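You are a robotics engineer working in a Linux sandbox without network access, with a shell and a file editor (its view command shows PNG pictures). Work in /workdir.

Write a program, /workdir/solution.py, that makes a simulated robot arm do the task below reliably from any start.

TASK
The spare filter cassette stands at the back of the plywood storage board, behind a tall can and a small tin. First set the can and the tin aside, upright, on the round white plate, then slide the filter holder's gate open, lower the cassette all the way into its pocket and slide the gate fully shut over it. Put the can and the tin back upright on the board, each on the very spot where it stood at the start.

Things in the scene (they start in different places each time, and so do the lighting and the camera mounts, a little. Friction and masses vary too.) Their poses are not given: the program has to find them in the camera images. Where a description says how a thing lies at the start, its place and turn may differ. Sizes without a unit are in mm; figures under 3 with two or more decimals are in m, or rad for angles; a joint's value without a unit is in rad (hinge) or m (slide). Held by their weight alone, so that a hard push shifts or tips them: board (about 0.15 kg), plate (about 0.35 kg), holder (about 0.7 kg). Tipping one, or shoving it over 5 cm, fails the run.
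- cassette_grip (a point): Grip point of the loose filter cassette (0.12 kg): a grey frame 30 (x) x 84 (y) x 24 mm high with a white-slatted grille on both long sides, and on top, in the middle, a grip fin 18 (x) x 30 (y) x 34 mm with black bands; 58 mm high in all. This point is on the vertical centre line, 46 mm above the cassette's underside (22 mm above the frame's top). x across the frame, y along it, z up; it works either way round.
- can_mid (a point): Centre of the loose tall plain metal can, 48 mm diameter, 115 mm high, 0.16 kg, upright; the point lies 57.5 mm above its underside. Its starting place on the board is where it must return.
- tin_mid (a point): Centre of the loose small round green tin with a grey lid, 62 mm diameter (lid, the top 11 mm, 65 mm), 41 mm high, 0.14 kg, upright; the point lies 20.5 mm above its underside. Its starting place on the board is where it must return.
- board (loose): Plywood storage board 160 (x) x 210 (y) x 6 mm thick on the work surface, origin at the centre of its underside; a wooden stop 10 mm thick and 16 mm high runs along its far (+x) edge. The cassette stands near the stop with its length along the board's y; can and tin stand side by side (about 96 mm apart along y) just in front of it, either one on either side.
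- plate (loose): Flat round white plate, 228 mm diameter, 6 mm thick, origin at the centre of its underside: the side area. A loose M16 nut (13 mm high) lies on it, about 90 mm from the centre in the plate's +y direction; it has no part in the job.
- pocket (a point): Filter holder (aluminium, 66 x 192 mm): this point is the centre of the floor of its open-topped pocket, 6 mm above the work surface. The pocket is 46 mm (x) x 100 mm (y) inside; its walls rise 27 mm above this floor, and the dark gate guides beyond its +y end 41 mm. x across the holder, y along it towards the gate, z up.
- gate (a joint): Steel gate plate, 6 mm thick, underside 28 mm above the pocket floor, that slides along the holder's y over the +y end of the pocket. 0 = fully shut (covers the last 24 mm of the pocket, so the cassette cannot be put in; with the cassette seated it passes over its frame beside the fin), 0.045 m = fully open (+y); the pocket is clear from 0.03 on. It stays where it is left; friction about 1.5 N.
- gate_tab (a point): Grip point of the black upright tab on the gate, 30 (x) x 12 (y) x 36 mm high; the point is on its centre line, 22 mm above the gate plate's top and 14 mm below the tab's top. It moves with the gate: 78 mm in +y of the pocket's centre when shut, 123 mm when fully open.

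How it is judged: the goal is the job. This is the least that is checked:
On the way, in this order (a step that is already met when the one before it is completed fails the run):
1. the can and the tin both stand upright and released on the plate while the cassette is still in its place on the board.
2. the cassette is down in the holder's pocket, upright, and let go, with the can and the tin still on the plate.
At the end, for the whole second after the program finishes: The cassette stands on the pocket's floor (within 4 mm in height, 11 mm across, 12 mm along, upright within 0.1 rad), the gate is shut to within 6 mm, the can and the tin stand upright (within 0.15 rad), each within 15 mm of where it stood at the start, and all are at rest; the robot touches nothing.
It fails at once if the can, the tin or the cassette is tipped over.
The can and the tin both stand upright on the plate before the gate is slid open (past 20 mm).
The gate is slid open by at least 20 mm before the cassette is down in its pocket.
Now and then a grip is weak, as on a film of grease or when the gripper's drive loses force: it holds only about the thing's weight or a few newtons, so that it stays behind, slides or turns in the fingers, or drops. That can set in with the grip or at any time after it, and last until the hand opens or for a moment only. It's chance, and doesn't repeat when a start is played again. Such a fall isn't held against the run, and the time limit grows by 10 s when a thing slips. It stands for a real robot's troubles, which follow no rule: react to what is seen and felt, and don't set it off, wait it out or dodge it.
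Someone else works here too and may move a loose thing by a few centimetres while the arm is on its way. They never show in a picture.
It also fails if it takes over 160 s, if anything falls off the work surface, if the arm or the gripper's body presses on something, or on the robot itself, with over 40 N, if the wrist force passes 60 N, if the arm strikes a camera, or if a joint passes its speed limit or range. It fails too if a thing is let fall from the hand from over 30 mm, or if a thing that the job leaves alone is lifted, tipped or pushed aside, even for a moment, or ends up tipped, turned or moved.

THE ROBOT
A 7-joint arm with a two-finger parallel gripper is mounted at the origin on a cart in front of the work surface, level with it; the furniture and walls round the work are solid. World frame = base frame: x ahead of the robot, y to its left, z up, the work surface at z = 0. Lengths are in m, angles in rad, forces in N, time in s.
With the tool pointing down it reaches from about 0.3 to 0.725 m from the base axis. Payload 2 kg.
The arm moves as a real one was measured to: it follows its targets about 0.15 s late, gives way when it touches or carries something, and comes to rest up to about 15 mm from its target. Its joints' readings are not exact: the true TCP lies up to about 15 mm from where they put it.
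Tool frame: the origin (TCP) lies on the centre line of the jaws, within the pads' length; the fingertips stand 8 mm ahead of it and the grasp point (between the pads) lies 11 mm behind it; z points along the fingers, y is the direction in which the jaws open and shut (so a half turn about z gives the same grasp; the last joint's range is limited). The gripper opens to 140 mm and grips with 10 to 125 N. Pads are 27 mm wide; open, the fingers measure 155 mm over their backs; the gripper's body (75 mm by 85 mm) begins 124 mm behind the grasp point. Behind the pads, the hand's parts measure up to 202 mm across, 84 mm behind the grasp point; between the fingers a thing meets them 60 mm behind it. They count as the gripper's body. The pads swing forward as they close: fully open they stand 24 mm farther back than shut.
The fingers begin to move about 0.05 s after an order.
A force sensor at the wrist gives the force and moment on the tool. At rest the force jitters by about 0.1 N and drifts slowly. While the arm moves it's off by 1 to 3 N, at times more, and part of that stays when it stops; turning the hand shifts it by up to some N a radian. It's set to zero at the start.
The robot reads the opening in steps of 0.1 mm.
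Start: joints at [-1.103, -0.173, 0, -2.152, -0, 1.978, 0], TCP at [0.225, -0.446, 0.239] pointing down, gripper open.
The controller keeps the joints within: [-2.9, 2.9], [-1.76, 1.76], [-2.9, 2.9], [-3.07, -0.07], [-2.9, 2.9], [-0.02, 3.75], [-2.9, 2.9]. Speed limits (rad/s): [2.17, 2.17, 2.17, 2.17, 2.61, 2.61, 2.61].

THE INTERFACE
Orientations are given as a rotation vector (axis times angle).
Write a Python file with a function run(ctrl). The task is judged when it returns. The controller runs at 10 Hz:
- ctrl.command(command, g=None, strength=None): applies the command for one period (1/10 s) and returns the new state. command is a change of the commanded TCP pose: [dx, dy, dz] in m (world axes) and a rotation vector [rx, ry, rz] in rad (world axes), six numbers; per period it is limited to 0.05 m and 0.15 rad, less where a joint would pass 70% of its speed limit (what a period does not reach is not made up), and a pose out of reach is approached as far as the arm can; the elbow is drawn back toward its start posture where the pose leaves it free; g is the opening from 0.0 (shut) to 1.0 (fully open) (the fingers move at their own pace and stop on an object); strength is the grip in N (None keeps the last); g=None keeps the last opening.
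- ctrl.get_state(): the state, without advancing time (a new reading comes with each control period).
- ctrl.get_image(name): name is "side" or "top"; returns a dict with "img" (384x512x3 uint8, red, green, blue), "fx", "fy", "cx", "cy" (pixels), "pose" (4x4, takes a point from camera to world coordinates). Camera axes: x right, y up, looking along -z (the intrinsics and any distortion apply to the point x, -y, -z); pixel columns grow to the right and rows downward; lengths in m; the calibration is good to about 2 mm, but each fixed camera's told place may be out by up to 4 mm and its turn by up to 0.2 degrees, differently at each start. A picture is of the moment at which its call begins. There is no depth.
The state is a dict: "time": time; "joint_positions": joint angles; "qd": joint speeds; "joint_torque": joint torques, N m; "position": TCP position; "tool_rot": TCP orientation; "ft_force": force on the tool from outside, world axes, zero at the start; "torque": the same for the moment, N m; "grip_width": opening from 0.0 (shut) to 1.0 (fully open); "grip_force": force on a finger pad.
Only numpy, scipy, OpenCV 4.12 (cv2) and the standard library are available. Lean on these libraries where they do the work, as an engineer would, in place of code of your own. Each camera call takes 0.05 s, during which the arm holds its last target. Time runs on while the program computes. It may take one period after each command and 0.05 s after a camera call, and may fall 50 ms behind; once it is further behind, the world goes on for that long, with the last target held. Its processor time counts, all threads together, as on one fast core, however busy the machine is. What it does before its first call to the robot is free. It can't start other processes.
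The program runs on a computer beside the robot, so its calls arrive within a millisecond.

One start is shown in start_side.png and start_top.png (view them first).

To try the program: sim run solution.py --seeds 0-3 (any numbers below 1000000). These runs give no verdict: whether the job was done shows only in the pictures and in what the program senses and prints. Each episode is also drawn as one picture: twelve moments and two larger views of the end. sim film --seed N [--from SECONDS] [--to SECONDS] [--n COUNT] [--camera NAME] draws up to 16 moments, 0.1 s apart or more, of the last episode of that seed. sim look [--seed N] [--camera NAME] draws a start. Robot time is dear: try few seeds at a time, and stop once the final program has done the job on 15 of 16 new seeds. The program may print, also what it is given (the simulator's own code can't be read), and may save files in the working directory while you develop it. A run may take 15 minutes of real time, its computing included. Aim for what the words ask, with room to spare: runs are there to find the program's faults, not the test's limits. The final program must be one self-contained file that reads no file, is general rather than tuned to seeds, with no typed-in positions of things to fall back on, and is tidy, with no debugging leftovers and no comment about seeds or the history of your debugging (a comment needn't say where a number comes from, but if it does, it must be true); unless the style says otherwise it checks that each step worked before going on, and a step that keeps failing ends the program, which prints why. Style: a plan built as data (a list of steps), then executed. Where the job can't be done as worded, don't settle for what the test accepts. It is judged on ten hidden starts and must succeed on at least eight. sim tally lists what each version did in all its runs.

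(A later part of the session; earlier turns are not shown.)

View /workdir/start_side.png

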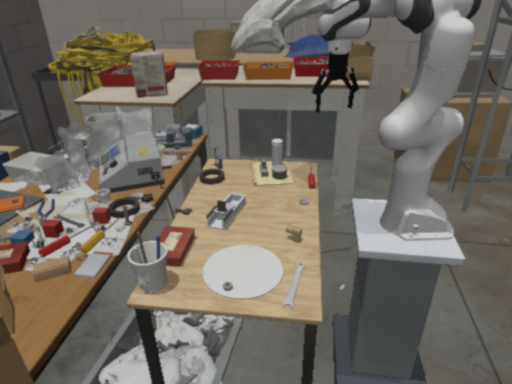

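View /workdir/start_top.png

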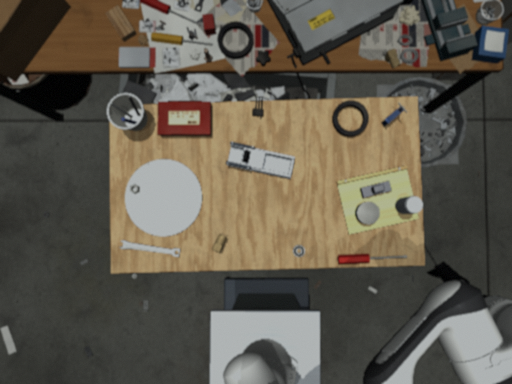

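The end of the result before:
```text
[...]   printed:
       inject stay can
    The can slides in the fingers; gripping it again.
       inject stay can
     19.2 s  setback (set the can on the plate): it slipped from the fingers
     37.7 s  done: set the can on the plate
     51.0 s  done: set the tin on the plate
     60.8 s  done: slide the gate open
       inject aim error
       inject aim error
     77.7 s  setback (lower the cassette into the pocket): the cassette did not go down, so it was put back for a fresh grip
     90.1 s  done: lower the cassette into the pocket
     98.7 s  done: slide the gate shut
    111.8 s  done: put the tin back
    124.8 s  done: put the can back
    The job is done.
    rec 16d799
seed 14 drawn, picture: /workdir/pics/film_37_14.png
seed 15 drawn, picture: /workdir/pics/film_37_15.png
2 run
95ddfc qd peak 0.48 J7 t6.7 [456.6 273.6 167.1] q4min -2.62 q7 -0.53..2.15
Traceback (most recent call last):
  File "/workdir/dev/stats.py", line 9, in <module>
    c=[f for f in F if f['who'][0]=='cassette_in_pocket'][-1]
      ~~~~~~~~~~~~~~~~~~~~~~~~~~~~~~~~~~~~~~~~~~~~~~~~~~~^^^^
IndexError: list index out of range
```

```bash
cd /workdir && sed -n 1,560p solution.py
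```

```bash
cd /workdir && sed -n 560,1130p solution.py
```

```text
"""Fit the spare filter cassette into its holder, clearing the can and the tin away and back.

PLAN (at the end of the file) lists the steps; run() executes and checks them one by one.
Things and fingers are located by fitting the outlines of simple solids to the pictures.
Sightings of the fingers calibrate the joint readings against the top camera, so that the
hand is steered in the same frame in which the things are measured.
Lengths are in m, except in the shape definitions, which are in mm.
"""
from collections import deque, namedtuple
from functools import cached_property

import cv2
import numpy as np
from scipy.spatial.transform import Rotation

MM = 1e-3
UP = np.array([0.0, 0.0, 1.0])


class Setback(Exception):
    """Something went wrong that another attempt at the step may put right."""


# ---------------------------------------------------------------- geometry

def frame(position=(0, 0, 0), turn=(0, 0, 0)):
    """4x4 pose from a position and a rotation vector; stacks of them are accepted too."""
    position, turn = np.broadcast_arrays(np.asarray(position, float), np.asarray(turn, float))
    pose = np.zeros(position.shape[:-1] + (4, 4))
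    pose[..., :3, :3] = Rotation.from_rotvec(turn.copy()).as_matrix()
    pose[..., :3, 3] = position
    pose[..., 3, 3] = 1
    return pose


def upright(position, yaw):
    return frame(position, yaw * UP)


def yaw_of(pose):
    return np.arctan2(pose[1, 0], pose[0, 0])


def bearing_of(pose):
    """Direction of a pose as seen from the robot's base."""
    return np.arctan2(pose[1, 3], pose[0, 3])


def transform(pose, points):
    return points @ np.swapaxes(pose[..., :3, :3], -1, -2) + pose[..., None, :3, 3]


def difference(a, b):
    """Shift and turn, in world axes, that take pose b to pose a."""
    return np.r_[a[:3, 3] - b[:3, 3], Rotation.from_matrix(a[:3, :3] @ b[:3, :3].T).as_rotvec()]


def displaced(pose, change):
    """The pose shifted and turned, in world axes, about its own origin."""
    moved = frame(turn=change[..., 3:]) @ pose
    moved[..., :3, 3] = pose[:3, 3] + change[..., :3]
    return moved


def at_height(pose, z):
    return frame((0, 0, z - pose[2, 3])) @ pose


def distance(a, b):
    """Horizontal distance between two poses."""
    return np.linalg.norm(a[:2, 3] - b[:2, 3])


def grid(*axes):
    return np.stack(np.meshgrid(*axes, indexing="ij"), -1).reshape(-1, len(axes))


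def span(reach, step):
    return np.arange(-round(reach / step), round(reach / step) + 1) * step


# ---------------------------------------------------------------- shapes

def box(x, y, z):
    return grid(x, y, z) * MM


def cylinder(radius, z, sides=32):
    turn = np.arange(sides) * 2 * np.pi / sides
    return np.array([(radius * np.cos(t), radius * np.sin(t), h) for h in z for t in turn]) * MM


def bar(start, end, thickness, width):
    """A finger link between two (y, z) points of the tool frame."""
    along = (end - start) / np.linalg.norm(end - start)
    across = np.array([-along[1], along[0]]) * thickness / 2
    corners = [p + side * across for p in (start, end) for side in (-1, 1)]
    return np.array([(x, *corner) for x in (-width / 2, width / 2) for corner in corners]) * MM


# parts: convex solids; rim: a face whose edge shows inside the outline; radius: of the footprint
Shape = namedtuple("Shape", "parts rim height radius round")
SHAPES = {
    "can": Shape([cylinder(24, (0, 115))], cylinder(23.5, (115,)), 0.115, 0.024, True),
    "tin": Shape([cylinder(31, (0, 30)), cylinder(32.5, (30, 41))], cylinder(32.5, (41,)),
                 0.041, 0.033, True),
    "cassette": Shape([box((-15, 15), (-42, 42), (0, 24)), box((-9, 9), (-15, 15), (24, 58))],
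                      None, 0.058, 0.045, False),
    "plate": Shape([cylinder(114, (0, 6), 64)], None, 0.006, 0.114, True),
    "holder": Shape([box((-31, 31), (-58, 134), (0, 6)), box((-31, 31), (-58, 92), (0, 33)),
                     box((-33, -26), (60, 134), (0, 47)), box((26, 33), (60, 134), (0, 47))],
                    None, 0.076, 0.135, False),
    "tab": Shape([box((-15, 15), (-6, 6), (0, 36))], None, 0.036, 0.016, False),
}

# width: between the pads; depth: of the fingertips below the top; opening: for coming and going
Grasp = namedtuple("Grasp", "width depth opening strength")
GRASPS = {
    "can": Grasp(0.048, 0.058, 0.086, 40),
    "tin": Grasp(0.065, 0.032, 0.100, 40),
    "cassette": Grasp(0.030, 0.026, 0.062, 40),
    "tab": Grasp(0.012, 0.031, 0.044, 25),
}

DECK = 0.006                        # height of the board, of the plate and of the pocket's floor
TAB_SHUT = np.array([0, 0.078, 0.040])   # foot of the tab in the holder's frame
GATE_TRAVEL = 0.045
POCKET_DEPTH = 0.027
GRIPPER_SPAN = 0.140


def gate_tab(holder, gate):
    return holder @ frame(TAB_SHUT + (0, gate, 0))


# ---------------------------------------------------------------- robot model

LINKS = [(0, 0.333, 0), (0, 0, -1), (0, 0.316, 1), (0.0825, 0, 1), (-0.0825, 0.384, -1),
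         (0, 0, 1), (0.088, 0, 1)]      # modified Denavit-Hartenberg a, d and sin(alpha)
TOOL_LENGTH = 0.34287
POINT_DOWN = frame(turn=(np.pi, 0, 0))

# Capsules that enclose the arm: (link, point, link, point, radius)
ARM_CAPSULES = [
    (0, (0, 0, -0.33), 0, (0, 0, 0), 0.10), (1, (0, 0, 0), 2, (0, 0, 0), 0.085),
    (2, (0, 0, 0), 3, (0, 0, 0), 0.095), (3, (0, 0, 0), 4, (0, 0, 0), 0.07),
    (4, (0, 0.075, -0.14), 4, (0, 0.075, 0), 0.05), (5, (0, 0, -0.01), 6, (0, 0, 0), 0.062),
    (6, (0, 0, -0.05), 6, (0, 0, 0.10), 0.053), (6, (0, 0, 0.085), 6, (0.045, 0.045, 0.085), 0.04),
    (6, (0, 0, 0.10), 6, (0, 0, 0.175), 0.047)]


def link_frames(q):
    pose, poses = np.eye(4), []
    for (a, d, sin_alpha), angle in zip(LINKS, q):
        cos_alpha, c, s = 1 - abs(sin_alpha), np.cos(angle), np.sin(angle)
        pose = pose @ np.array([[c, -s, 0, a],
                                [s * cos_alpha, c * cos_alpha, -sin_alpha, -d * sin_alpha],
                                [s * sin_alpha, c * sin_alpha, cos_alpha, d * cos_alpha],
                                [0, 0, 0, 1]])
        poses.append(pose)
    return poses


def tool_frame(q):
    pose = link_frames(q)[-1]
    pose[:3, 3] += TOOL_LENGTH * pose[:3, 2]
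    return pose


def tool_jacobian(q):
    tip = tool_frame(q)[:3, 3]
    return np.array([np.r_[np.cross(link[:3, 2], tip - link[:3, 3]), link[:3, 2]]
                     for link in link_frames(q)]).T


def finger_swing(gap):
    """Angle of the fingers' 100 mm links at this gap between the pads."""
    return np.arcsin(gap / 2 / 0.1 - 0.055)


def fingertip_lead(gap):
    """How far the fingertips stand ahead of the TCP at this gap."""
    return 0.008 - 0.1 * (np.cos(finger_swing(0)) - np.cos(finger_swing(gap)))


def finger_parts(gap):
    """Convex solids that look like both fingers, in the tool frame."""
    swing, pad, tip = finger_swing(gap), gap / 2 / MM, fingertip_lead(gap) / MM
    joint = np.array([pad + 7.2, tip - 70.5])
    pivot = joint - 100 * np.array([np.sin(swing), np.cos(swing)])
    heel = joint + (18, -5.5)
    knuckle = pivot + (18, -6.5) + 29 * np.array([np.cos(swing - 0.77), -np.sin(swing - 0.77)])
    finger = [box((-12.3, 12.3), (pad + 0.5, pad + 7), (tip - 65, tip)),
              box((-12.3, 12.3), (pad + 0.5, pad + 11.5), (tip - 65, tip - 38)),
              bar(joint - (4.7, 0), heel + (3.5, 0), 9, 17),
              bar(pivot, joint, 9.5, 24), bar(knuckle, heel, 10.5, 23)]
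    return finger + [part * (1, -1, 1) for part in finger]


def hand_pose(position, yaw):
    """Tool pointing down with its x axis at this yaw."""
    return upright(position, yaw) @ POINT_DOWN


def grasp_pose(name, pose, yaw):
    """Tool pose for gripping a thing from above, the jaws closing along the turned y axis."""
    grasp = GRASPS[name]
    rise = SHAPES[name].height - grasp.depth + fingertip_lead(grasp.width)
    return hand_pose(pose[:3, 3] + rise * UP, yaw)


# ---------------------------------------------------------------- pictures

def sample(image, pixels):
    """Bilinear lookup at an array of (column, row) positions."""
    where = np.ascontiguousarray(pixels.reshape(len(pixels), -1, 2), np.float32)
    values = cv2.remap(image, where, None, cv2.INTER_LINEAR, borderMode=cv2.BORDER_REPLICATE)
    return values.reshape(pixels.shape[:-1] + image.shape[2:])


def gradient(image):
    return np.dstack([cv2.Sobel(image, cv2.CV_32F, dx, 1 - dx, scale=1 / 8) for dx in (1, 0)])


class Camera:
    def __init__(self, shot, error):
        told = np.asarray(shot["pose"], float)
        self.focal = np.array([shot["fx"], shot["fy"]])
        self.centre = np.array([shot["cx"], shot["cy"]])
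        self.place = told[:3, 3] + error[:3]
        self.axes = cv2.Rodrigues(error[3:])[0] @ told[:3, :3] * (1, -1, -1)

    def project(self, points):
        local = (points - self.place) @ self.axes
        return self.centre + self.focal * local[..., :2] / local[..., 2:]

    def paint(self, mask, points):
        """Mark in the mask what a convex solid covers."""
        corners = self.project(points).round().astype(np.int32)
        cv2.fillConvexPoly(mask, cv2.convexHull(corners), 1)

    def outline(self, parts, pose):
        """Points (in the parts' frame) on their common silhouette, and its outward normals."""
        hulls, points, normals = [], [], []
        for part in parts:
            pixels = self.project(transform(pose, part))
            ring = cv2.convexHull(pixels.astype(np.float32), returnPoints=False)[:, 0]
            following = np.roll(ring, -1)
            sides = pixels[following] - pixels[ring]
            lengths = np.linalg.norm(sides, axis=1) + 1e-9
            outward = sides[:, ::-1] * (1, -1) / lengths[:, None]
            hulls.append((outward, (outward * pixels[ring]).sum(1)))
            ends = np.cumsum(lengths)
            stations = np.arange(0.5, ends[-1])
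            side = np.searchsorted(ends, stations)
            share = ((ends[side] - stations) / lengths[side])[:, None]
            points.append(share * part[ring[side]] + (1 - share) * part[following[side]])
            normals.append(outward[side])
        points, normals = np.vstack(points), np.vstack(normals)
        pixels = self.project(transform(pose, points))
        beside = pixels[:, None] + normals[:, None] * np.array([[0.3], [1.5]])
        free = np.all([(beside @ n.T > d).any(2).all(1) for n, d in hulls], axis=0)
        return points[free], normals[free]


class View:
    """One picture, with the robot's posture at that moment."""
    CONTRAST = 3.0      # edge strength, in grey levels per pixel, that counts as half an edge
    GREY_WEIGHT = 0.55  # of a step in brightness, which may be a shadow, against one in warmth

    def __init__(self, name, shot, state):
        self.name, self.shot = name, shot
        self.image = shot["img"].astype(np.float32)
        self.q = np.array(state["joint_positions"])
        self.gap = state["grip_width"] * GRIPPER_SPAN

    @cached_property
    def brightness(self):
        return cv2.transform(self.image, np.full((1, 3), 1 / 3))

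    @cached_property
    def warmth(self):
        """High on wood, and near zero on the grey and white things."""
        return self.image[..., 0] - self.image[..., 2]

    @cached_property
    def slopes(self):
        return np.dstack([gradient(self.brightness), gradient(self.warmth)])

    def strength(self, pixels, normals, dark):
        """How strongly the picture shows a dark, or else a grey, thing ending at these pixels."""
        slopes = sample(self.slopes, pixels)
        brighter = slopes[..., 0] * normals[..., 0] + slopes[..., 1] * normals[..., 1]
        if dark:
            return np.maximum(brighter, 0)
        warmer = slopes[..., 2] * normals[..., 0] + slopes[..., 3] * normals[..., 1]
        return np.hypot(np.maximum(warmer, 0), self.GREY_WEIGHT * brighter)

    def likeness(self, pixels, normals, dark):
        strength = self.strength(pixels, normals, dark)
        return strength / (strength + 2 * self.CONTRAST)

    def edges(self, pixels, normals, dark):
        """Sub-pixel position along each normal of the edge next to each pixel, and its weight."""
        steps = span(2.0, 1.0)
        profile = self.strength(pixels[:, None] + steps[:, None] * normals[:, None],
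                                normals[:, None], dark)
        peak = 1 + profile[:, 1:-1].argmax(1)
        before, top, after = (profile[np.arange(len(peak)), peak + k] for k in (-1, 0, 1))
        crest = (top >= before) & (top >= after)
        bend = np.maximum(2 * top - before - after, 1e-6)
        offset = steps[peak] + crest * 0.5 * (after - before) / bend
        weight = crest * top ** 2 / (top ** 2 + self.CONTRAST ** 2) / (1 + (offset / 0.8) ** 2)
        return (pixels * normals).sum(1) + offset, weight

    def arm_mask(self, camera):
        mask = np.zeros(self.image.shape[:2], np.uint8)
        links = link_frames(self.q)
        disc = cylinder(1000, (0,), 12) @ camera.axes.T
        for link_a, a, link_b, b, radius in ARM_CAPSULES:
            ends = [(links[link] @ (*point, 1))[:3] for link, point in ((link_a, a), (link_b, b))]
            camera.paint(mask, np.vstack([end + radius * disc for end in ends]))
        return mask


def linearise(function, x):
    """Value and Jacobian of a vector function."""
    value = function(x)
    return value, np.array([function(x + step) - value for step in 1e-5 * np.eye(len(x))]).T / 1e-5


class Calibration:
    """Least-squares estimate of the errors of the joint readings and of the cameras' places.

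    The top camera defines the frame. The unknowns are 7 joint offsets, the shift (x, y) and
    turn of the robot's base in that frame, and the shift and turn of the side camera.
    """
    USUAL_OFFSETS = np.array([3, -3, 1, -10, 20, -10, -24]) * 1e-3     # measured on this arm
    PRIOR = np.array([0.01] * 7 + [0.004, 0.004, 0.002] + [0.005, 0.005, 0.003] + [0.002] * 3)
    SIGHTING_ERROR = 0.15       # pixels, for a whole outline

    def __init__(self):
        self.errors = np.r_[self.USUAL_OFFSETS, np.zeros(9)]
        self.information = np.diag(self.PRIOR ** -2)

    def tool(self, q, errors=None):
        errors = self.errors if errors is None else errors
        return upright((*errors[7:9], 0), errors[9]) @ tool_frame(q + errors[:7])

    def camera(self, view, errors=None):
        errors = self.errors if errors is None else errors
        return Camera(view.shot, errors[10:] * (view.name == "side"))

    def sight_fingers(self, view):
        """Learn from the fingers' outline. True if it was seen."""
        camera, tool = self.camera(view), self.tool(view.q)
        points, normals = camera.outline(finger_parts(view.gap), tool)
        seen = sample(view.arm_mask(camera), camera.project(transform(tool, points))) == 0
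        return seen.sum() >= 40 and self._absorb(
            view, points[seen], normals[seen], lambda errors: self.tool(view.q, errors), True)

    def sight_thing(self, view, name, pose):
        """Learn from the side view of a thing whose pose was measured from the top."""
        points, normals = self.camera(view).outline(SHAPES[name].parts, pose)
        return self._absorb(view, points, normals, lambda errors: pose, False)

    def _absorb(self, view, points, normals, pose_of, dark):
        def pixels(errors):
            return self.camera(view, errors).project(transform(pose_of(errors), points))

        expected = pixels(self.errors)
        value, jacobian = linearise(lambda errors: (pixels(errors) * normals).sum(1), self.errors)
        variances = (jacobian * np.linalg.solve(self.information, jacobian.T).T).sum(1)
        reach = min(1 + 3 * np.sqrt(variances.max()), 10)
        shifts = grid(span(reach, 1.0), span(reach, 1.0))
        scores = view.likeness(expected + shifts[:, None], normals, dark).mean(1)
        found = expected + shifts[scores.argmax()]
        for _ in range(4):
            target, weight = view.edges(found, normals, dark)
            weighted = jacobian.T * weight / (max(len(weight), 100) * self.SIGHTING_ERROR ** 2)
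            information = self.information + weighted @ jacobian
            errors = self.errors + np.linalg.solve(information, weighted @ (target - value))
            found = pixels(errors)
        if weight.mean() < 0.4:
            return False
        self.errors, self.information = errors, information
        return True


# ---------------------------------------------------------------- scene

# quality: 0 to 1, how well the visible outline matched; from_top: the top camera had a good view
Fit = namedtuple("Fit", "pose quality from_top")
ALONG_X, ALONG_Y, ALONG_Z, ABOUT_X, ABOUT_Y, ABOUT_Z = np.eye(6)
GOOD_FIT, FAIR_FIT = 0.48, 0.38


class Scene:
    """Where the things are, as far as the cameras have told."""
    SEARCH_AREA = np.arange(0.27, 0.78, 0.002), np.arange(-0.52, 0.52, 0.002)

    def __init__(self, calibration):
        self.calibration = calibration
        self.poses = {}

    def hidden(self, view, camera, name, pose):
        """Mask of the pixels where the robot or another thing is in front of this one."""
        mask = np.zeros(view.image.shape[:2], np.uint8)
        tool = self.calibration.tool(view.q)
        solids = [transform(tool, part) for part in finger_parts(view.gap)]
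        for other, other_pose in self.poses.items():
            parts = [transform(other_pose, part) for part in SHAPES[other].parts]
            if view.name == "top":
                in_front = other == "can"
            else:
                ranges = [np.linalg.norm((point - camera.place)[:2])
                          for point in (parts[0].mean(0), pose[:3, 3])]
                in_front = other != "plate" and ranges[0] < ranges[1]
            if in_front and other != name and (name, other) != ("tab", "holder"):
                solids += parts
        for solid in solids:
            camera.paint(mask, solid)
        return cv2.dilate(mask, np.ones((3, 3), np.uint8)) | view.arm_mask(camera)

    def fit(self, views, name, start, freedoms, dark=False):
        """Best pose of a thing near start. freedoms: (world direction, reach, step) for each."""
        shape = SHAPES[name]
        basis = np.array([direction for direction, _, _ in freedoms])
        cameras = [self.calibration.camera(view) for view in views]
        masks = [self.hidden(view, camera, name, start) for view, camera in zip(views, cameras)]

        def contour(camera, pose):
            pieces = [shape.parts] + ([] if shape.rim is None else [[shape.rim]])
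            return map(np.vstack, zip(*(camera.outline(parts, pose) for parts in pieces)))

        changes = grid(*(span(reach, step) for _, reach, step in freedoms))
        candidates, scores = displaced(start, changes @ basis), 0
        for view, camera, mask in zip(views, cameras, masks):
            points, normals = contour(camera, start)
            few = slice(None, None, 1 + len(points) // 70)
            pixels = camera.project(transform(candidates, points[few]))
            likeness = view.likeness(pixels, normals[few], dark)
            scores = scores + np.where(sample(mask, pixels), 0.25, likeness).mean(1)
        pose = candidates[scores.argmax()]

        stiffness = np.diag([0.05 / step ** 2 for _, _, step in freedoms])
        contours = [tuple(contour(camera, pose)) for camera in cameras]
        for _ in range(5):
            information, pull, matched, visible, from_top = stiffness, 0, 0, 0, False
            for view, camera, mask, (points, normals) in zip(views, cameras, masks, contours):
                def pixels_at(change):
                    return camera.project(transform(displaced(pose, change @ basis), points))

                pixels = pixels_at(np.zeros(len(basis)))
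                value, jacobian = linearise(lambda change: (pixels_at(change) * normals).sum(1),
                                            np.zeros(len(basis)))
                seen = sample(mask, pixels) == 0
                target, weight = view.edges(pixels, normals, dark)
                weighted = jacobian.T * weight * seen * (1.0 if view.name == "top" else 0.3)
                information = information + weighted @ jacobian
                pull = pull + weighted @ (target - value)
                matched += (weight * seen).mean()
                visible += seen.mean()
                from_top |= view.name == "top" and seen.mean() > 0.75
            pose = displaced(pose, np.linalg.solve(information, pull) @ basis)
        return Fit(pose, matched / max(visible, 0.35), from_top)

    def find(self, views, name, start, reach):
        """Fit a thing that stands upright within reach of start."""
        def around(pose, reach, turn):
            freedoms = [(ALONG_X, reach, 0.003), (ALONG_Y, reach, 0.003)]
            if not SHAPES[name].round:
                freedoms.append((ABOUT_Z, turn, 0.005 / SHAPES[name].radius))
            return self.fit(views, name, pose, freedoms)

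        fit = around(start, reach, 0.11)
        moved = distance(fit.pose, start) > 0.004 or fit.quality < 0.65
        if moved and reach > 0.02 and not SHAPES[name].round:
            turned = around(fit.pose, 0.024, 0.45)
            fit = max(fit, turned, around(turned.pose, reach, 0), key=lambda fit: fit.quality)
        return fit

    def seek(self, views, name):
        """Search the whole table for a thing that has fallen or gone missing."""
        believed = self.poses[name]
        fits = [self.find(views, name, believed, 0.075)] + [
            self.find(views, name, start, 0.012) for start in self.candidates(views[0], name, 6, np.pi / 2)]
        others = [self.poses[other] for other in ("can", "tin", "cassette") if other != name]
        if name in GRASPS:
            fits = [fit for fit in fits if all(distance(fit.pose, other) > 0.03 for other in others)]
        best = max(fits, key=lambda fit: fit.quality, default=Fit(believed, 0, False))
        if name not in GRASPS:
            return best
        on_holder = distance(best.pose, self.poses["holder"]) < 0.08
        levels = [0, DECK] + [DECK + POCKET_DEPTH] * bool(on_holder)
        return max((self.find(views, name, at_height(best.pose, level), 0.009) for level in levels),
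                   key=lambda fit: fit.quality)

    def gate(self, views):
        """How far the gate is open, or None if its tab is not seen."""
        holder = self.poses["holder"]
        slide = [(np.r_[holder[:3, 1], 0, 0, 0], GATE_TRAVEL / 2 + 0.008, 0.002),
                 (np.r_[holder[:3, 0], 0, 0, 0], 0, 0.002)]
        fit = self.fit(views, "tab", gate_tab(holder, GATE_TRAVEL / 2), slide, dark=True)
        gate = (np.linalg.inv(holder) @ fit.pose)[1, 3] - TAB_SHUT[1]
        return gate if fit.quality > GOOD_FIT else None

    def cassette_in_pocket(self, top):
        """Pose of the cassette if it shows, dark against the aluminium, inside the pocket."""
        floor = frame(DECK * UP) @ self.poses["holder"]
        play = [(ALONG_X, 0.008, 0.002), (ALONG_Y, 0.008, 0.002), (ABOUT_Z, 0.1, 0.1)]
        fit = self.fit([top], "cassette", floor, play, dark=True)
        inside = np.abs((np.linalg.inv(floor) @ fit.pose)[:2, 3]).max() < 0.010
        return fit.pose if inside and fit.quality > FAIR_FIT else None

    def candidates(self, top, name, count, turn=0.9):
        """Poses at which the top view shows a grey patch of the thing's size, ringed by wood."""
        shape = SHAPES[name]
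        xs, ys = self.SEARCH_AREA
        base = 0 if name in ("plate", "holder") else DECK
        body = shape.parts[0]
        level = base + {"can": 0.8, "tin": 0.8, "plate": 1}.get(name, 0.35) * shape.height
        ground = grid(xs, ys, [level]).reshape(len(xs), len(ys), 3)
        warmth = sample(top.warmth / (top.brightness + 20),
                        self.calibration.camera(top).project(ground))
        grey = np.clip(1.5 - 2 * warmth / np.percentile(warmth, 65), 0, 1).astype(np.float32)
        cells = span(shape.radius + 0.016, 0.002)
        scores, yaws = [], [0.0] if shape.round else span(turn, 0.06)
        for yaw in yaws:
            patch = np.zeros((len(cells), len(cells)), np.uint8)
            corners = transform(upright((0, 0, 0), yaw), body)[:, 1::-1] / 0.002 + len(cells) // 2
            cv2.fillConvexPoly(patch, cv2.convexHull(corners.round().astype(np.int32)), 1)
            gap = cv2.distanceTransform(1 - patch, cv2.DIST_L2, 3)
            ring = (gap > 1) & (gap < 6)
            scores.append(cv2.filter2D(grey, -1, patch / patch.sum() - ring / ring.sum(),
                                       borderType=cv2.BORDER_REPLICATE))
        best, turn = np.max(scores, 0), np.argmax(scores, 0)
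        poses = []
        for _ in range(count):
            i, j = np.unravel_index(best.argmax(), best.shape)
            poses.append(upright((xs[i], ys[j], base), yaws[turn[i, j]]))
            cv2.circle(best, (int(j), int(i)), 20, -1.0, -1)
        return poses

    def survey(self, top, side):
        """Find everything from scratch, and tie the side camera to the top one."""
        self.poses = {}
        for name, count in (("plate", 1), ("holder", 1), ("cassette", 2), ("can", 6), ("tin", 6)):
            starts = self.candidates(top, name, count)
            if name in ("can", "tin"):
                taken = self.poses.get("can", self.poses["cassette"])
                starts = [start for start in starts if distance(start, taken) > 0.04
                          and 0.04 < distance(start, self.poses["cassette"]) < 0.15]
            views = [top] if count == 1 else [top, side]
            fits = [self.find(views, name, start, 0.012) for start in starts]
            best = max(fits, key=lambda fit: fit.quality, default=None)
            if best is None or best.quality < GOOD_FIT:
                raise Setback(f"the {name} is not to be seen")
            self.poses[name] = best.pose
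            if count == 1:
```

```text
            if count == 1:
                self.calibration.sight_thing(side, name, best.pose)
        for name in ("can", "tin", "cassette"):
            pose = self.find([top], name, self.poses[name], 0.003).pose
            self.calibration.sight_thing(side, name, pose)
            self.poses[name] = pose

    def nut_direction(self, top):
        """Bearing from the plate's centre of the nut: the small dark mark near the plate's rim."""
        bearings = span(np.pi, 0.02)
        ring = np.c_[np.cos(bearings), np.sin(bearings), 0 * bearings] * 0.09 + 0.015 * UP
        marks = cv2.morphologyEx(top.brightness, cv2.MORPH_BLACKHAT, np.ones((11, 11), np.uint8))
        pixels = self.calibration.camera(top).project(ring + self.poses["plate"][:3, 3])
        return bearings[sample(cv2.GaussianBlur(marks, (0, 0), 2.5), pixels).argmax()]


# ---------------------------------------------------------------- arm

class Arm:
    """Moves the tool in the calibrated frame, with feedback against the joints' friction."""
    PERIOD = 0.1
    TURN_SPEED = 0.9
    # Gains outward from the base, round the base, upward, and for the three turns
    PROPORTIONAL = np.array([0.7, 0.1, 0.4, 0.3, 0.3, 0.3])
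    INTEGRAL = np.array([0.10, 0.15, 0.12, 0.13, 0.13, 0.13])
    INTEGRAL_LIMIT = np.array([0.015, 0.015, 0.035, 0.04, 0.04, 0.04])
    FRICTION_LEAD = np.array([0, 0.003, 0, 0.003, 0, 0.016, 0])    # rad, in the sense of motion
    PRESS_GAIN = 0.0004     # m per period for each newton short of the wanted press
    COLLISION = 14.0

    def __init__(self, ctrl, calibration):
        self.ctrl, self.calibration = ctrl, calibration
        self.state = ctrl.get_state()
        self.commanded = tool_frame(self.state["joint_positions"])
        self.integral = np.zeros(6)
        self.senses = np.zeros(7)   # the way each joint last moved, from -1 to 1
        self.references = deque([self.pose] * 3, maxlen=3)
        self.least_gap = None       # while a thing is held: the gap below which it is gone

    @property
    def pose(self):
        return self.calibration.tool(self.state["joint_positions"])

    @property
    def reference(self):
        return self.references[-1]

    @property
    def gap(self):
        return self.state["grip_width"] * GRIPPER_SPAN

    @property
    def force(self):
        return np.array(self.state["ft_force"])

    @property
    def side_force(self):
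        """Horizontal force on the fingertips, from the wrist moment, which is the less noisy."""
        return np.cross(UP, self.state["torque"]) / TOOL_LENGTH

    @property
    def lost_grip(self):
        return self.least_gap is not None and self.gap < self.least_gap

    def tick(self, reference, gap=None, strength=None, support=None):
        """One control period. With support given, the height yields so as to feel that force."""
        q, pose = self.state["joint_positions"], self.pose
        oldest, older, last = self.references
        axes = np.kron(np.eye(2), upright((0, 0, 0), bearing_of(pose))[:3, :3])
        slow = np.linalg.norm(difference(reference, oldest) * (1, 1, 1, 0.3, 0.3, 0.3)) < 0.05
        error = slow * (0.7 * difference(oldest, pose) + 0.3 * difference(older, pose)) @ axes
        if support is not None:
            error[2] = 0
            self.integral[2] += self.PRESS_GAIN * (self.force[2] - support)
        self.integral = np.clip(self.integral * (1 if slow else 0.7) + self.INTEGRAL * error,
                                -self.INTEGRAL_LIMIT, self.INTEGRAL_LIMIT)
        jacobian = tool_jacobian(q)
        joint_steps = np.linalg.pinv(jacobian) @ difference(reference, last)
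        self.senses = np.clip(self.senses + joint_steps / 0.002, -1, 1)
        target = displaced(reference, difference(tool_frame(q), pose)
                           + axes @ (self.integral + self.PROPORTIONAL * error)
                           + jacobian @ (self.FRICTION_LEAD * self.senses))
        self.state = self.ctrl.command(difference(target, self.commanded), strength=strength,
                                       g=None if gap is None else gap / GRIPPER_SPAN)
        self.commanded = target
        self.references.append(reference)

    def stay(self):
        """Give up the rest of the motion and hold the present pose."""
        self.references.extend([self.pose] * 3)

    def check_grip(self):
        if self.lost_grip:
            self.stay()
            raise Setback("it slipped from the fingers")

    def move_until(self, goal, speed, limit, gap=None):
        """Straight, smooth move at this mean speed. False if a force above limit stopped it."""
        start, rest_force = self.reference, self.force
        change = difference(goal, start)
        length, turn = np.linalg.norm(change[:3]), np.linalg.norm(change[3:])
        turn += abs(bearing_of(goal) - bearing_of(start))
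        duration = max(length / speed, turn / self.TURN_SPEED, 2.2 * np.sqrt(length), self.PERIOD)
        for t in np.linspace(0, 1, int(np.ceil(duration / self.PERIOD)) + 1)[1:]:
            self.tick(displaced(start, change * t * t * (3 - 2 * t)), gap)
            self.check_grip()
            if np.linalg.norm(self.force - rest_force) > limit:
                self.stay()
                return False
        return True

    def move(self, goal, speed, gap=None, limit=COLLISION):
        if not self.move_until(goal, speed, limit, gap):
            raise Setback("the hand met an obstacle")

    def settle(self, tolerance):
        """Wait until the tool has come to rest at its reference, or as near as it gets."""
        for _ in range(8):
            before = self.pose
            self.tick(self.reference)
            self.check_grip()
            if (np.linalg.norm(difference(self.reference, self.pose)[:3]) < tolerance
                    and np.linalg.norm(difference(before, self.pose)[:3]) < 0.0012):
                break

    def touch_down(self, depth, speed=0.025, resistance=3.0):
        """Creep down by at most depth, until something carries the load."""
        start, rest_force = self.reference, self.force
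        steps = int(np.ceil(depth / speed / self.PERIOD))
        for step in range(1, steps + 4):
            self.tick(frame(-UP * depth * min(step / steps, 1)) @ start)
            self.check_grip()
            if self.force[2] - rest_force[2] > resistance:
                break
        self.stay()

    def push_to_stop(self, direction, length, support, speed=0.025):
        """Bear down until the support force is felt, then slide until the drag rises."""
        start, rest_integral = self.reference, self.integral[2]
        try:
            for _ in range(20):
                self.tick(start, support=support)
                if self.force[2] > support - 2.0:
                    break
            else:
                raise Setback("the hand finds nothing to bear down on")
            steps, drags = int(np.ceil(length / speed / self.PERIOD)), []
            for step in range(1, steps + 4):
                self.tick(frame(direction * length * min(step / steps, 1)) @ start, support=support)
                drags.append(-self.side_force @ direction)
                if len(drags) > 7 and drags[-1] > np.median(drags[-6:-1]) + 1.3:
                    break
        finally:
            self.integral[2] = rest_integral
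            self.stay()

    def close(self, grasp):
        """Close gently on a thing, and check its width and the grip's force."""
        for gap in np.r_[grasp.width + np.array([0.016, 0.009, 0.004, 0.0, -0.005]), 0, 0]:
            self.tick(self.reference, max(gap, 0), grasp.strength)
        if abs(self.gap - grasp.width) > 0.006:
            raise Setback(f"the fingers closed to {self.gap / MM:.0f} mm, not {grasp.width / MM:.0f}")
        if self.state["grip_force"] < grasp.strength / 3:
            raise Setback("the grip is weak")
        self.least_gap = grasp.width - 0.008

    def open(self, gap):
        self.least_gap = None
        for _ in range(10):
            self.tick(self.reference, gap)
            if self.gap > gap - 0.004:
                break


# ---------------------------------------------------------------- skills

def distance_to_route(point, a, b):
    """Horizontal distance of a point from the straight route between a and b."""
    along, offset = (b - a)[:2], (point - a)[:2]
    return np.linalg.norm(offset - along * np.clip(offset @ along / (along @ along + 1e-9), 0, 1))


class Job:
    """The skills and checks that the plan's steps are made of."""
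    FAST, CARRY, NEAR = 0.30, 0.22, 0.07    # mean speeds
    CLUTTER = 0.040     # height allowed for the odds and ends on the table
    HEADROOM = 0.030
    SEARCH = 0.057      # how far a thing may have been moved unseen
    GATE_PRESS = 11.0   # without it the holder slides on the table about as easily as its gate

    def __init__(self, ctrl):
        self.ctrl = ctrl
        self.calibration = Calibration()
        self.arm = Arm(ctrl, self.calibration)
        self.scene = Scene(self.calibration)
        self.start_pose = self.arm.pose
        self.side_camera = None
        self.views = []         # the latest pictures, until the hand changes the scene
        self.homes = {}         # where the things stood at the start
        self.plate_spots = {}   # places for the can and the tin, relative to the plate
        self.gate = 0.0         # how far the gate was last seen to be open
        self.held = None        # name of the thing in the hand
        self.grip = None        # its pose in the tool frame when it was picked up
        self.astray = set()     # things that must be sought before they are relied on

    # ----- seeing

    def look(self):
        self.views = [View(camera, self.ctrl.get_image(camera), self.arm.state)
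                      for camera in ("top", "side")]

    def sight_fingers(self):
        """Refine the calibration from the latest pictures. True if both showed the fingers."""
        seen = [self.calibration.sight_fingers(view) for view in self.views[::-1]]
        self.arm.stay()
        return all(seen)

    def in_place(self, name):
        """Whether the latest pictures show the thing where it is believed to be.

        A good view from the top updates the belief. The side view alone judges depth less
        well, so it only confirms, and corrects the can and the tin across its line of sight.
        """
        believed = self.scene.poses[name]
        depth = np.append((believed[:3, 3] - self.side_camera)[:2], 0)
        depth /= np.linalg.norm(depth)
        across = np.cross(UP, depth)
        refine = name in ("can", "tin")

        def agrees(fit):
            shift = difference(fit.pose, believed)
            return (abs(shift[:3] @ across) < (0.007 if refine else 0.004)
                    and abs(shift[:3] @ depth) < 0.008 and abs(shift[5]) < 0.12)

        best = self.scene.find(self.views, name, believed, self.SEARCH)
        if best.from_top and best.quality > GOOD_FIT:
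            self.scene.poses[name] = best.pose
            return agrees(best)
        near = best if agrees(best) or not refine else self.scene.find(self.views, name, believed, 0.003)
        if not agrees(near) or near.quality < max(FAIR_FIT, best.quality - 0.05):
            return False
        if refine and near.quality > GOOD_FIT:
            self.scene.poses[name] = frame(across * (across @ (near.pose - believed)[:3, 3])) @ believed
        return True

    def approach(self, name, go):
        """Call go(), which moves the hand to a thing and looks, until the thing proves to be there."""
        for _ in range(3):
            go()
            believed = self.scene.poses[name]
            if self.in_place(name):
                return
            print(f"The {name} is not seen where it was; looking again.")
            self.measure(name)
            if distance(self.scene.poses[name], believed) < 0.004:
                return go()
        raise Setback(f"the {name} cannot be pinned down")

    def step_aside(self, pose, onward):
        """Take the arm out of both cameras' view of a place, toward the onward pose, and look."""
        here, there, onward = self.arm.reference[:3, 3], pose[:3, 3], onward[:3, 3]
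        if abs(here[1] - there[1]) < 0.3:
            spots = grid((0.38, 0.47, 0.56), there[1] + np.array([-0.33, 0.33]), (0,))
            spots = [spot for spot in spots if abs(spot[1]) < 0.43
                     and distance_to_route(spot, there, self.side_camera) > 0.07]
            spot = min(spots, key=lambda spot: np.linalg.norm(spot - here) + np.linalg.norm(spot - onward))
            self.travel(hand_pose(spot, yaw_of(self.arm.reference)))
            self.arm.settle(0.01)
        self.look()

    def measure(self, name, onward=None):
        """Measure a thing from the top, moving the arm away unless the latest pictures will do."""
        believed = self.scene.poses[name]

        def usable(fit):
            return fit is not None and fit.from_top and fit.quality > GOOD_FIT

        if name in self.astray:
            self.withdraw()
            fit = self.scene.seek(self.views, name)
        else:
            fit = self.scene.find(self.views, name, believed, self.SEARCH) if self.views else None
            if not usable(fit):
                self.step_aside(believed, self.homes.get(onward, believed))
                fit = self.scene.find(self.views, name, believed, self.SEARCH)
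        if not usable(fit):
            self.astray.add(name)
            raise Setback(f"the {name} is not to be seen standing upright")
        self.scene.poses[name] = fit.pose
        self.astray.discard(name)

    def refresh(self, name):
        """Bring the belief about a thing up to date before going for it."""
        if name in self.astray or not self.views:
            self.measure(name)
        else:
            self.in_place(name)

    def measure_gate(self, onward=None):
        self.measure("holder", onward)
        gate = self.scene.gate(self.views[:1])
        if gate is None:
            self.step_aside(gate_tab(self.scene.poses["holder"], self.gate), self.arm.reference)
            gate = self.scene.gate(self.views)
        if gate is None:
            raise Setback("the gate's tab is not to be seen")
        self.gate = gate

    def sag(self):
        """How far the latest side picture shows the held thing to have slid down the fingers."""
        firm, side = self.arm.pose @ self.grip, self.views[1:]
        half = GRASPS[self.held].depth / 2
        near = self.scene.fit(side, self.held, firm, [(ALONG_X, 0.002, 0.002), (ALONG_Z, 0.002, 0.002)])
        slid = self.scene.fit(side, self.held, frame(-half * UP) @ firm,
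                              [(ALONG_X, 0.002, 0.002), (ALONG_Z, half, 0.002)])
        clearly = slid.quality > max(GOOD_FIT, near.quality + 0.08)
        return max(firm[2, 3] - slid.pose[2, 3], 0.0) if clearly else 0.0

    # ----- moving about

    def travel(self, goal, gap=None):
        """Rise clear of all that stands along the way, and go to the goal or a point above it."""
        start = self.arm.reference
        tops = [self.CLUTTER] + [
            pose[2, 3] + SHAPES[name].height for name, pose in self.scene.poses.items()
            if name != self.held
            and distance_to_route(pose[:3, 3], start[:3, 3], goal[:3, 3]) < SHAPES[name].radius + 0.07]
        hanging = self.grip[2, 3] + 0.005 if self.held else fingertip_lead(0)
        clear = max(tops) + self.HEADROOM + hanging
        speed = self.CARRY if self.held else self.FAST
        if clear > start[2, 3] + 0.003:
            self.arm.move(at_height(start, clear), speed)
            if self.held:
                self.arm.settle(0.005)
        self.arm.move(at_height(goal, max(clear, goal[2, 3])), speed, gap)

    def free_yaw(self, name, pose):
        """Yaw for gripping a thing at this pose that keeps the fingers clear of its neighbours."""
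        if not SHAPES[name].round:
            return yaw_of(pose)
        grasp = GRASPS[name]
        tips = pose[2, 3] + SHAPES[name].height - grasp.depth
        solids = [transform(other_pose, part) for other, other_pose in self.scene.poses.items()
                  if other != name for part in SHAPES[other].parts]
        hulls = [cv2.convexHull(solid[:, :2].astype(np.float32)) for solid in solids
                 if solid[:, 2].max() > tips - 0.005]
        fingers = grid((-0.014, 0, 0.014), np.array([-1, 1]) * (grasp.opening / 2 + 0.011), (0,))

        def merit(yaw):
            room = [-cv2.pointPolygonTest(hull, tuple(point[:2]), True) for hull in hulls
                    for point in transform(upright(pose[:3, 3], yaw), fingers)]
            return min(room + [0.018]) - 0.004 * abs(yaw)

        return max(span(1.5, 0.15), key=merit)

    def take_hold(self, name, pose_of, anchor):
        """Grip a thing from above, first making sure that its anchor has not been moved."""
        grasp = GRASPS[name]

        def hover():
            goal = grasp_pose(name, pose_of(), self.free_yaw(name, pose_of()))
            above = frame((grasp.depth + 0.035) * UP) @ goal
            self.travel(above, grasp.opening)
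            self.arm.move(above, self.FAST, grasp.opening)
            self.arm.settle(0.005)
            self.look()
            self.sight_fingers()

        self.approach(anchor, hover)
        self.views = []
        self.arm.move(grasp_pose(name, pose_of(), self.free_yaw(name, pose_of())),
                      self.NEAR, limit=6.0)
        self.arm.settle(0.002)
        self.arm.close(grasp)

    def let_go(self, name):
        """Open the hand and lift it off the thing."""
        self.held, self.views = None, []
        self.arm.open(GRASPS[name].opening)
        self.arm.move(frame((GRASPS[name].depth + self.HEADROOM + 0.01) * UP) @ self.arm.reference,
                      self.CARRY)

    # ----- fetching and placing

    def lift(self, name):
        """Grip a thing and lift it a little."""
        self.take_hold(name, lambda: self.scene.poses[name], name)
        inside = np.linalg.inv(self.arm.pose) @ self.scene.poses[name]
        self.held, self.grip = name, frame(inside[:3, 3] * (1, 0, 1)) @ POINT_DOWN
        self.arm.move(frame(0.025 * UP) @ self.arm.reference, self.NEAR)
        self.arm.settle(0.005)
        self.look()

    def pick_up(self, name):
        """Lift a thing; if it is seen to slide, set it down again and take a fresh grip."""
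        self.lift(name)
        if self.sag() > 0.008:
            print(f"The {name} slides in the fingers; gripping it again.")
            level = self.scene.poses[name][2, 3]
            self.lower(at_height(self.arm.reference @ self.grip, level), 0.025)
            self.release(level)
            self.lift(name)

    def destination(self, name, place):
        """Pose at which a thing is to stand."""
        if place == "holder":
            return frame(DECK * UP) @ self.scene.poses["holder"]
        if place == "plate":
            position = self.scene.poses["plate"][:3, 3] + self.plate_spots[name]
        else:
            position = self.homes[name][:3, 3]
        return upright(position, self.free_yaw(name, frame(position)))

    def arrived(self, name, place):
        off = distance(self.scene.poses[name], self.destination(name, place))
        return off < (0.018 if place == "plate" else 0.007)

    def lower(self, pose, margin):
        """Bring the held thing down to a pose, feeling for contact over the last margin.

        Returns how much sooner the contact came than it would with the grip unchanged.
        """
        goal = pose @ np.linalg.inv(self.grip)
        margin = min(margin, self.arm.reference[2, 3] - goal[2, 3])
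        if self.arm.move_until(frame(margin * UP) @ goal, self.NEAR, 6.0):
            self.arm.settle(0.002)
            self.arm.touch_down(margin + 0.009)
        return self.arm.pose[2, 3] - goal[2, 3]

    def release(self, level=DECK):
        reached = self.arm.pose @ self.grip
        self.scene.poses[self.held] = upright((*reached[:2, 3], level), yaw_of(reached))
        self.let_go(self.held)

    def carry_over(self, pose):
        self.travel(pose @ np.linalg.inv(self.grip))
        self.arm.settle(0.005)
        self.look()

    def set_down(self, name, place):
        if place == "board":
            self.carry_over(self.destination(name, place))
        else:
            self.approach(place, lambda: self.carry_over(self.destination(name, place)))
        sag = self.sag()
        margin = sag + (POCKET_DEPTH if place == "holder" else 0) + 0.010
        early = self.lower(self.destination(name, place), margin)
        if place == "holder" and early > sag + 0.012:
            self.carry_over(self.homes[name])
            self.lower(self.homes[name], GRASPS[name].depth + 0.010)
            self.release()
            self.measure_gate()
            raise Setback("the cassette did not go down, so it was put back for a fresh grip")
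        self.release()

    def recover(self):
        """After a setback, get the hand free and above the things, and look."""
        if self.held and self.arm.lost_grip:
            fallen = self.arm.pose @ self.grip
            self.scene.poses[self.held] = upright((*fallen[:2, 3], DECK), yaw_of(fallen))
            self.astray.add(self.held)
            self.held = None
        if not self.held:
            self.arm.open(min(max(self.arm.gap + 0.025, 0.044), GRIPPER_SPAN))
        here = self.arm.reference
        self.arm.move(at_height(here, max(here[2, 3], 0.15)), self.CARRY, limit=np.inf)
        self.arm.settle(0.01)
        self.look()
        if "holder" in self.scene.poses:
            self.in_place("holder")

    # ----- steps

    def survey(self):
        self.look()
        self.scene.survey(*self.views)
        self.homes = dict(self.scene.poses)
        self.side_camera = self.calibration.camera(self.views[1]).place
        self.measure_gate()
        bearing = self.scene.nut_direction(self.views[0])
        to_nut = np.array([np.cos(bearing), np.sin(bearing), 0])
        middle, across = DECK * UP - 0.012 * to_nut, np.cross(to_nut, UP)
        layouts = [{"can": middle + side * 0.058 * across, "tin": middle - side * 0.048 * across}
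                   for side in (1, -1)]
        plate, tin = self.homes["plate"][:3, 3], self.homes["tin"][:3, 3]
        self.plate_spots = max(layouts, key=lambda spots: distance_to_route(
            plate + spots["can"], tin, plate + spots["tin"]))

    def show_hand(self, side):
        """Hold the open hand, above everything, where both cameras see a finger."""
        for x, y in ((0.44, 0.29), (0.40, 0.32), (0.48, 0.33)):
            self.arm.move(hand_pose((x, side * y, 0.17), -np.pi / 2), self.FAST, GRIPPER_SPAN)
            self.arm.settle(0.01)
            self.look()
            if self.sight_fingers():
                return
        raise Setback("the fingers are not seen by both cameras")

    def put(self, name, place, onward=None):
        """Bring the can or the tin to its spot unless it is there, and see that it stands there."""
        if not self.held:
            self.refresh(name)
            if not self.arrived(name, place):
                self.pick_up(name)
        if self.held:
            self.set_down(name, place)
        self.measure(name, onward)
        if not self.arrived(name, place):
            raise Setback(f"the {name} is not on its spot")

    def seat_cassette(self):
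        """Lower the cassette until it is felt on the pocket's floor, unless it has fallen in."""
        poses = self.scene.poses
        if "cassette" in self.astray and distance(poses["cassette"], poses["holder"]) < 0.06:
            self.measure_gate()
            seated = self.scene.cassette_in_pocket(self.views[0])
            if seated is not None:
                poses["cassette"] = seated
                self.astray.discard("cassette")
                return
        if not self.held:
            self.refresh("cassette")
            self.pick_up("cassette")
        self.set_down("cassette", "holder")
        self.look()

    def slide_gate(self, target, tolerance, onward=None):
        """Slide the gate to one of its stops unless it is there, and see that it is."""
        if abs(self.gate - target) > tolerance:
            self.refresh("holder")
            rest_force = self.arm.force
            self.take_hold("tab", lambda: gate_tab(self.scene.poses["holder"], self.gate), "holder")
            direction = self.scene.poses["holder"][:3, 1] * np.sign(target - self.gate)
            self.arm.push_to_stop(direction, abs(target - self.gate) + 0.007,
                                  rest_force[2] + self.GATE_PRESS)
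            self.let_go("tab")
        self.measure_gate(onward)
        if abs(self.gate - target) > tolerance:
            raise Setback(f"the gate stands {self.gate / MM:.0f} mm open")

    def withdraw(self):
        """Take the arm back to where it started, out of both cameras' view of the table."""
        self.travel(self.start_pose)
        self.arm.settle(0.01)
        self.look()


# ---------------------------------------------------------------- plan

# Each action checks its own result and raises a Setback if it is wrong. An action whose
# result already holds only checks, so the last three steps move nothing as a rule.
Step = namedtuple("Step", "title action args")
PLAN = [
    Step("find the things", Job.survey, ()),
    Step("calibrate the hand on the right", Job.show_hand, (-1,)),
    Step("calibrate the hand on the left", Job.show_hand, (1,)),
    Step("set the can on the plate", Job.put, ("can", "plate", "tin")),
    Step("set the tin on the plate", Job.put, ("tin", "plate", "holder")),
    Step("slide the gate open", Job.slide_gate, (GATE_TRAVEL, 0.007, "cassette")),
    Step("lower the cassette into the pocket", Job.seat_cassette, ()),
    Step("slide the gate shut", Job.slide_gate, (0.0, 0.005, "plate")),
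    Step("put the tin back", Job.put, ("tin", "board", "plate")),
    Step("put the can back", Job.put, ("can", "board")),
    Step("withdraw the arm", Job.withdraw, ()),
    Step("make sure of the gate", Job.slide_gate, (0.0, 0.005)),
    Step("make sure of the tin", Job.put, ("tin", "board")),
    Step("make sure of the can", Job.put, ("can", "board")),
]
ATTEMPTS = 4
```

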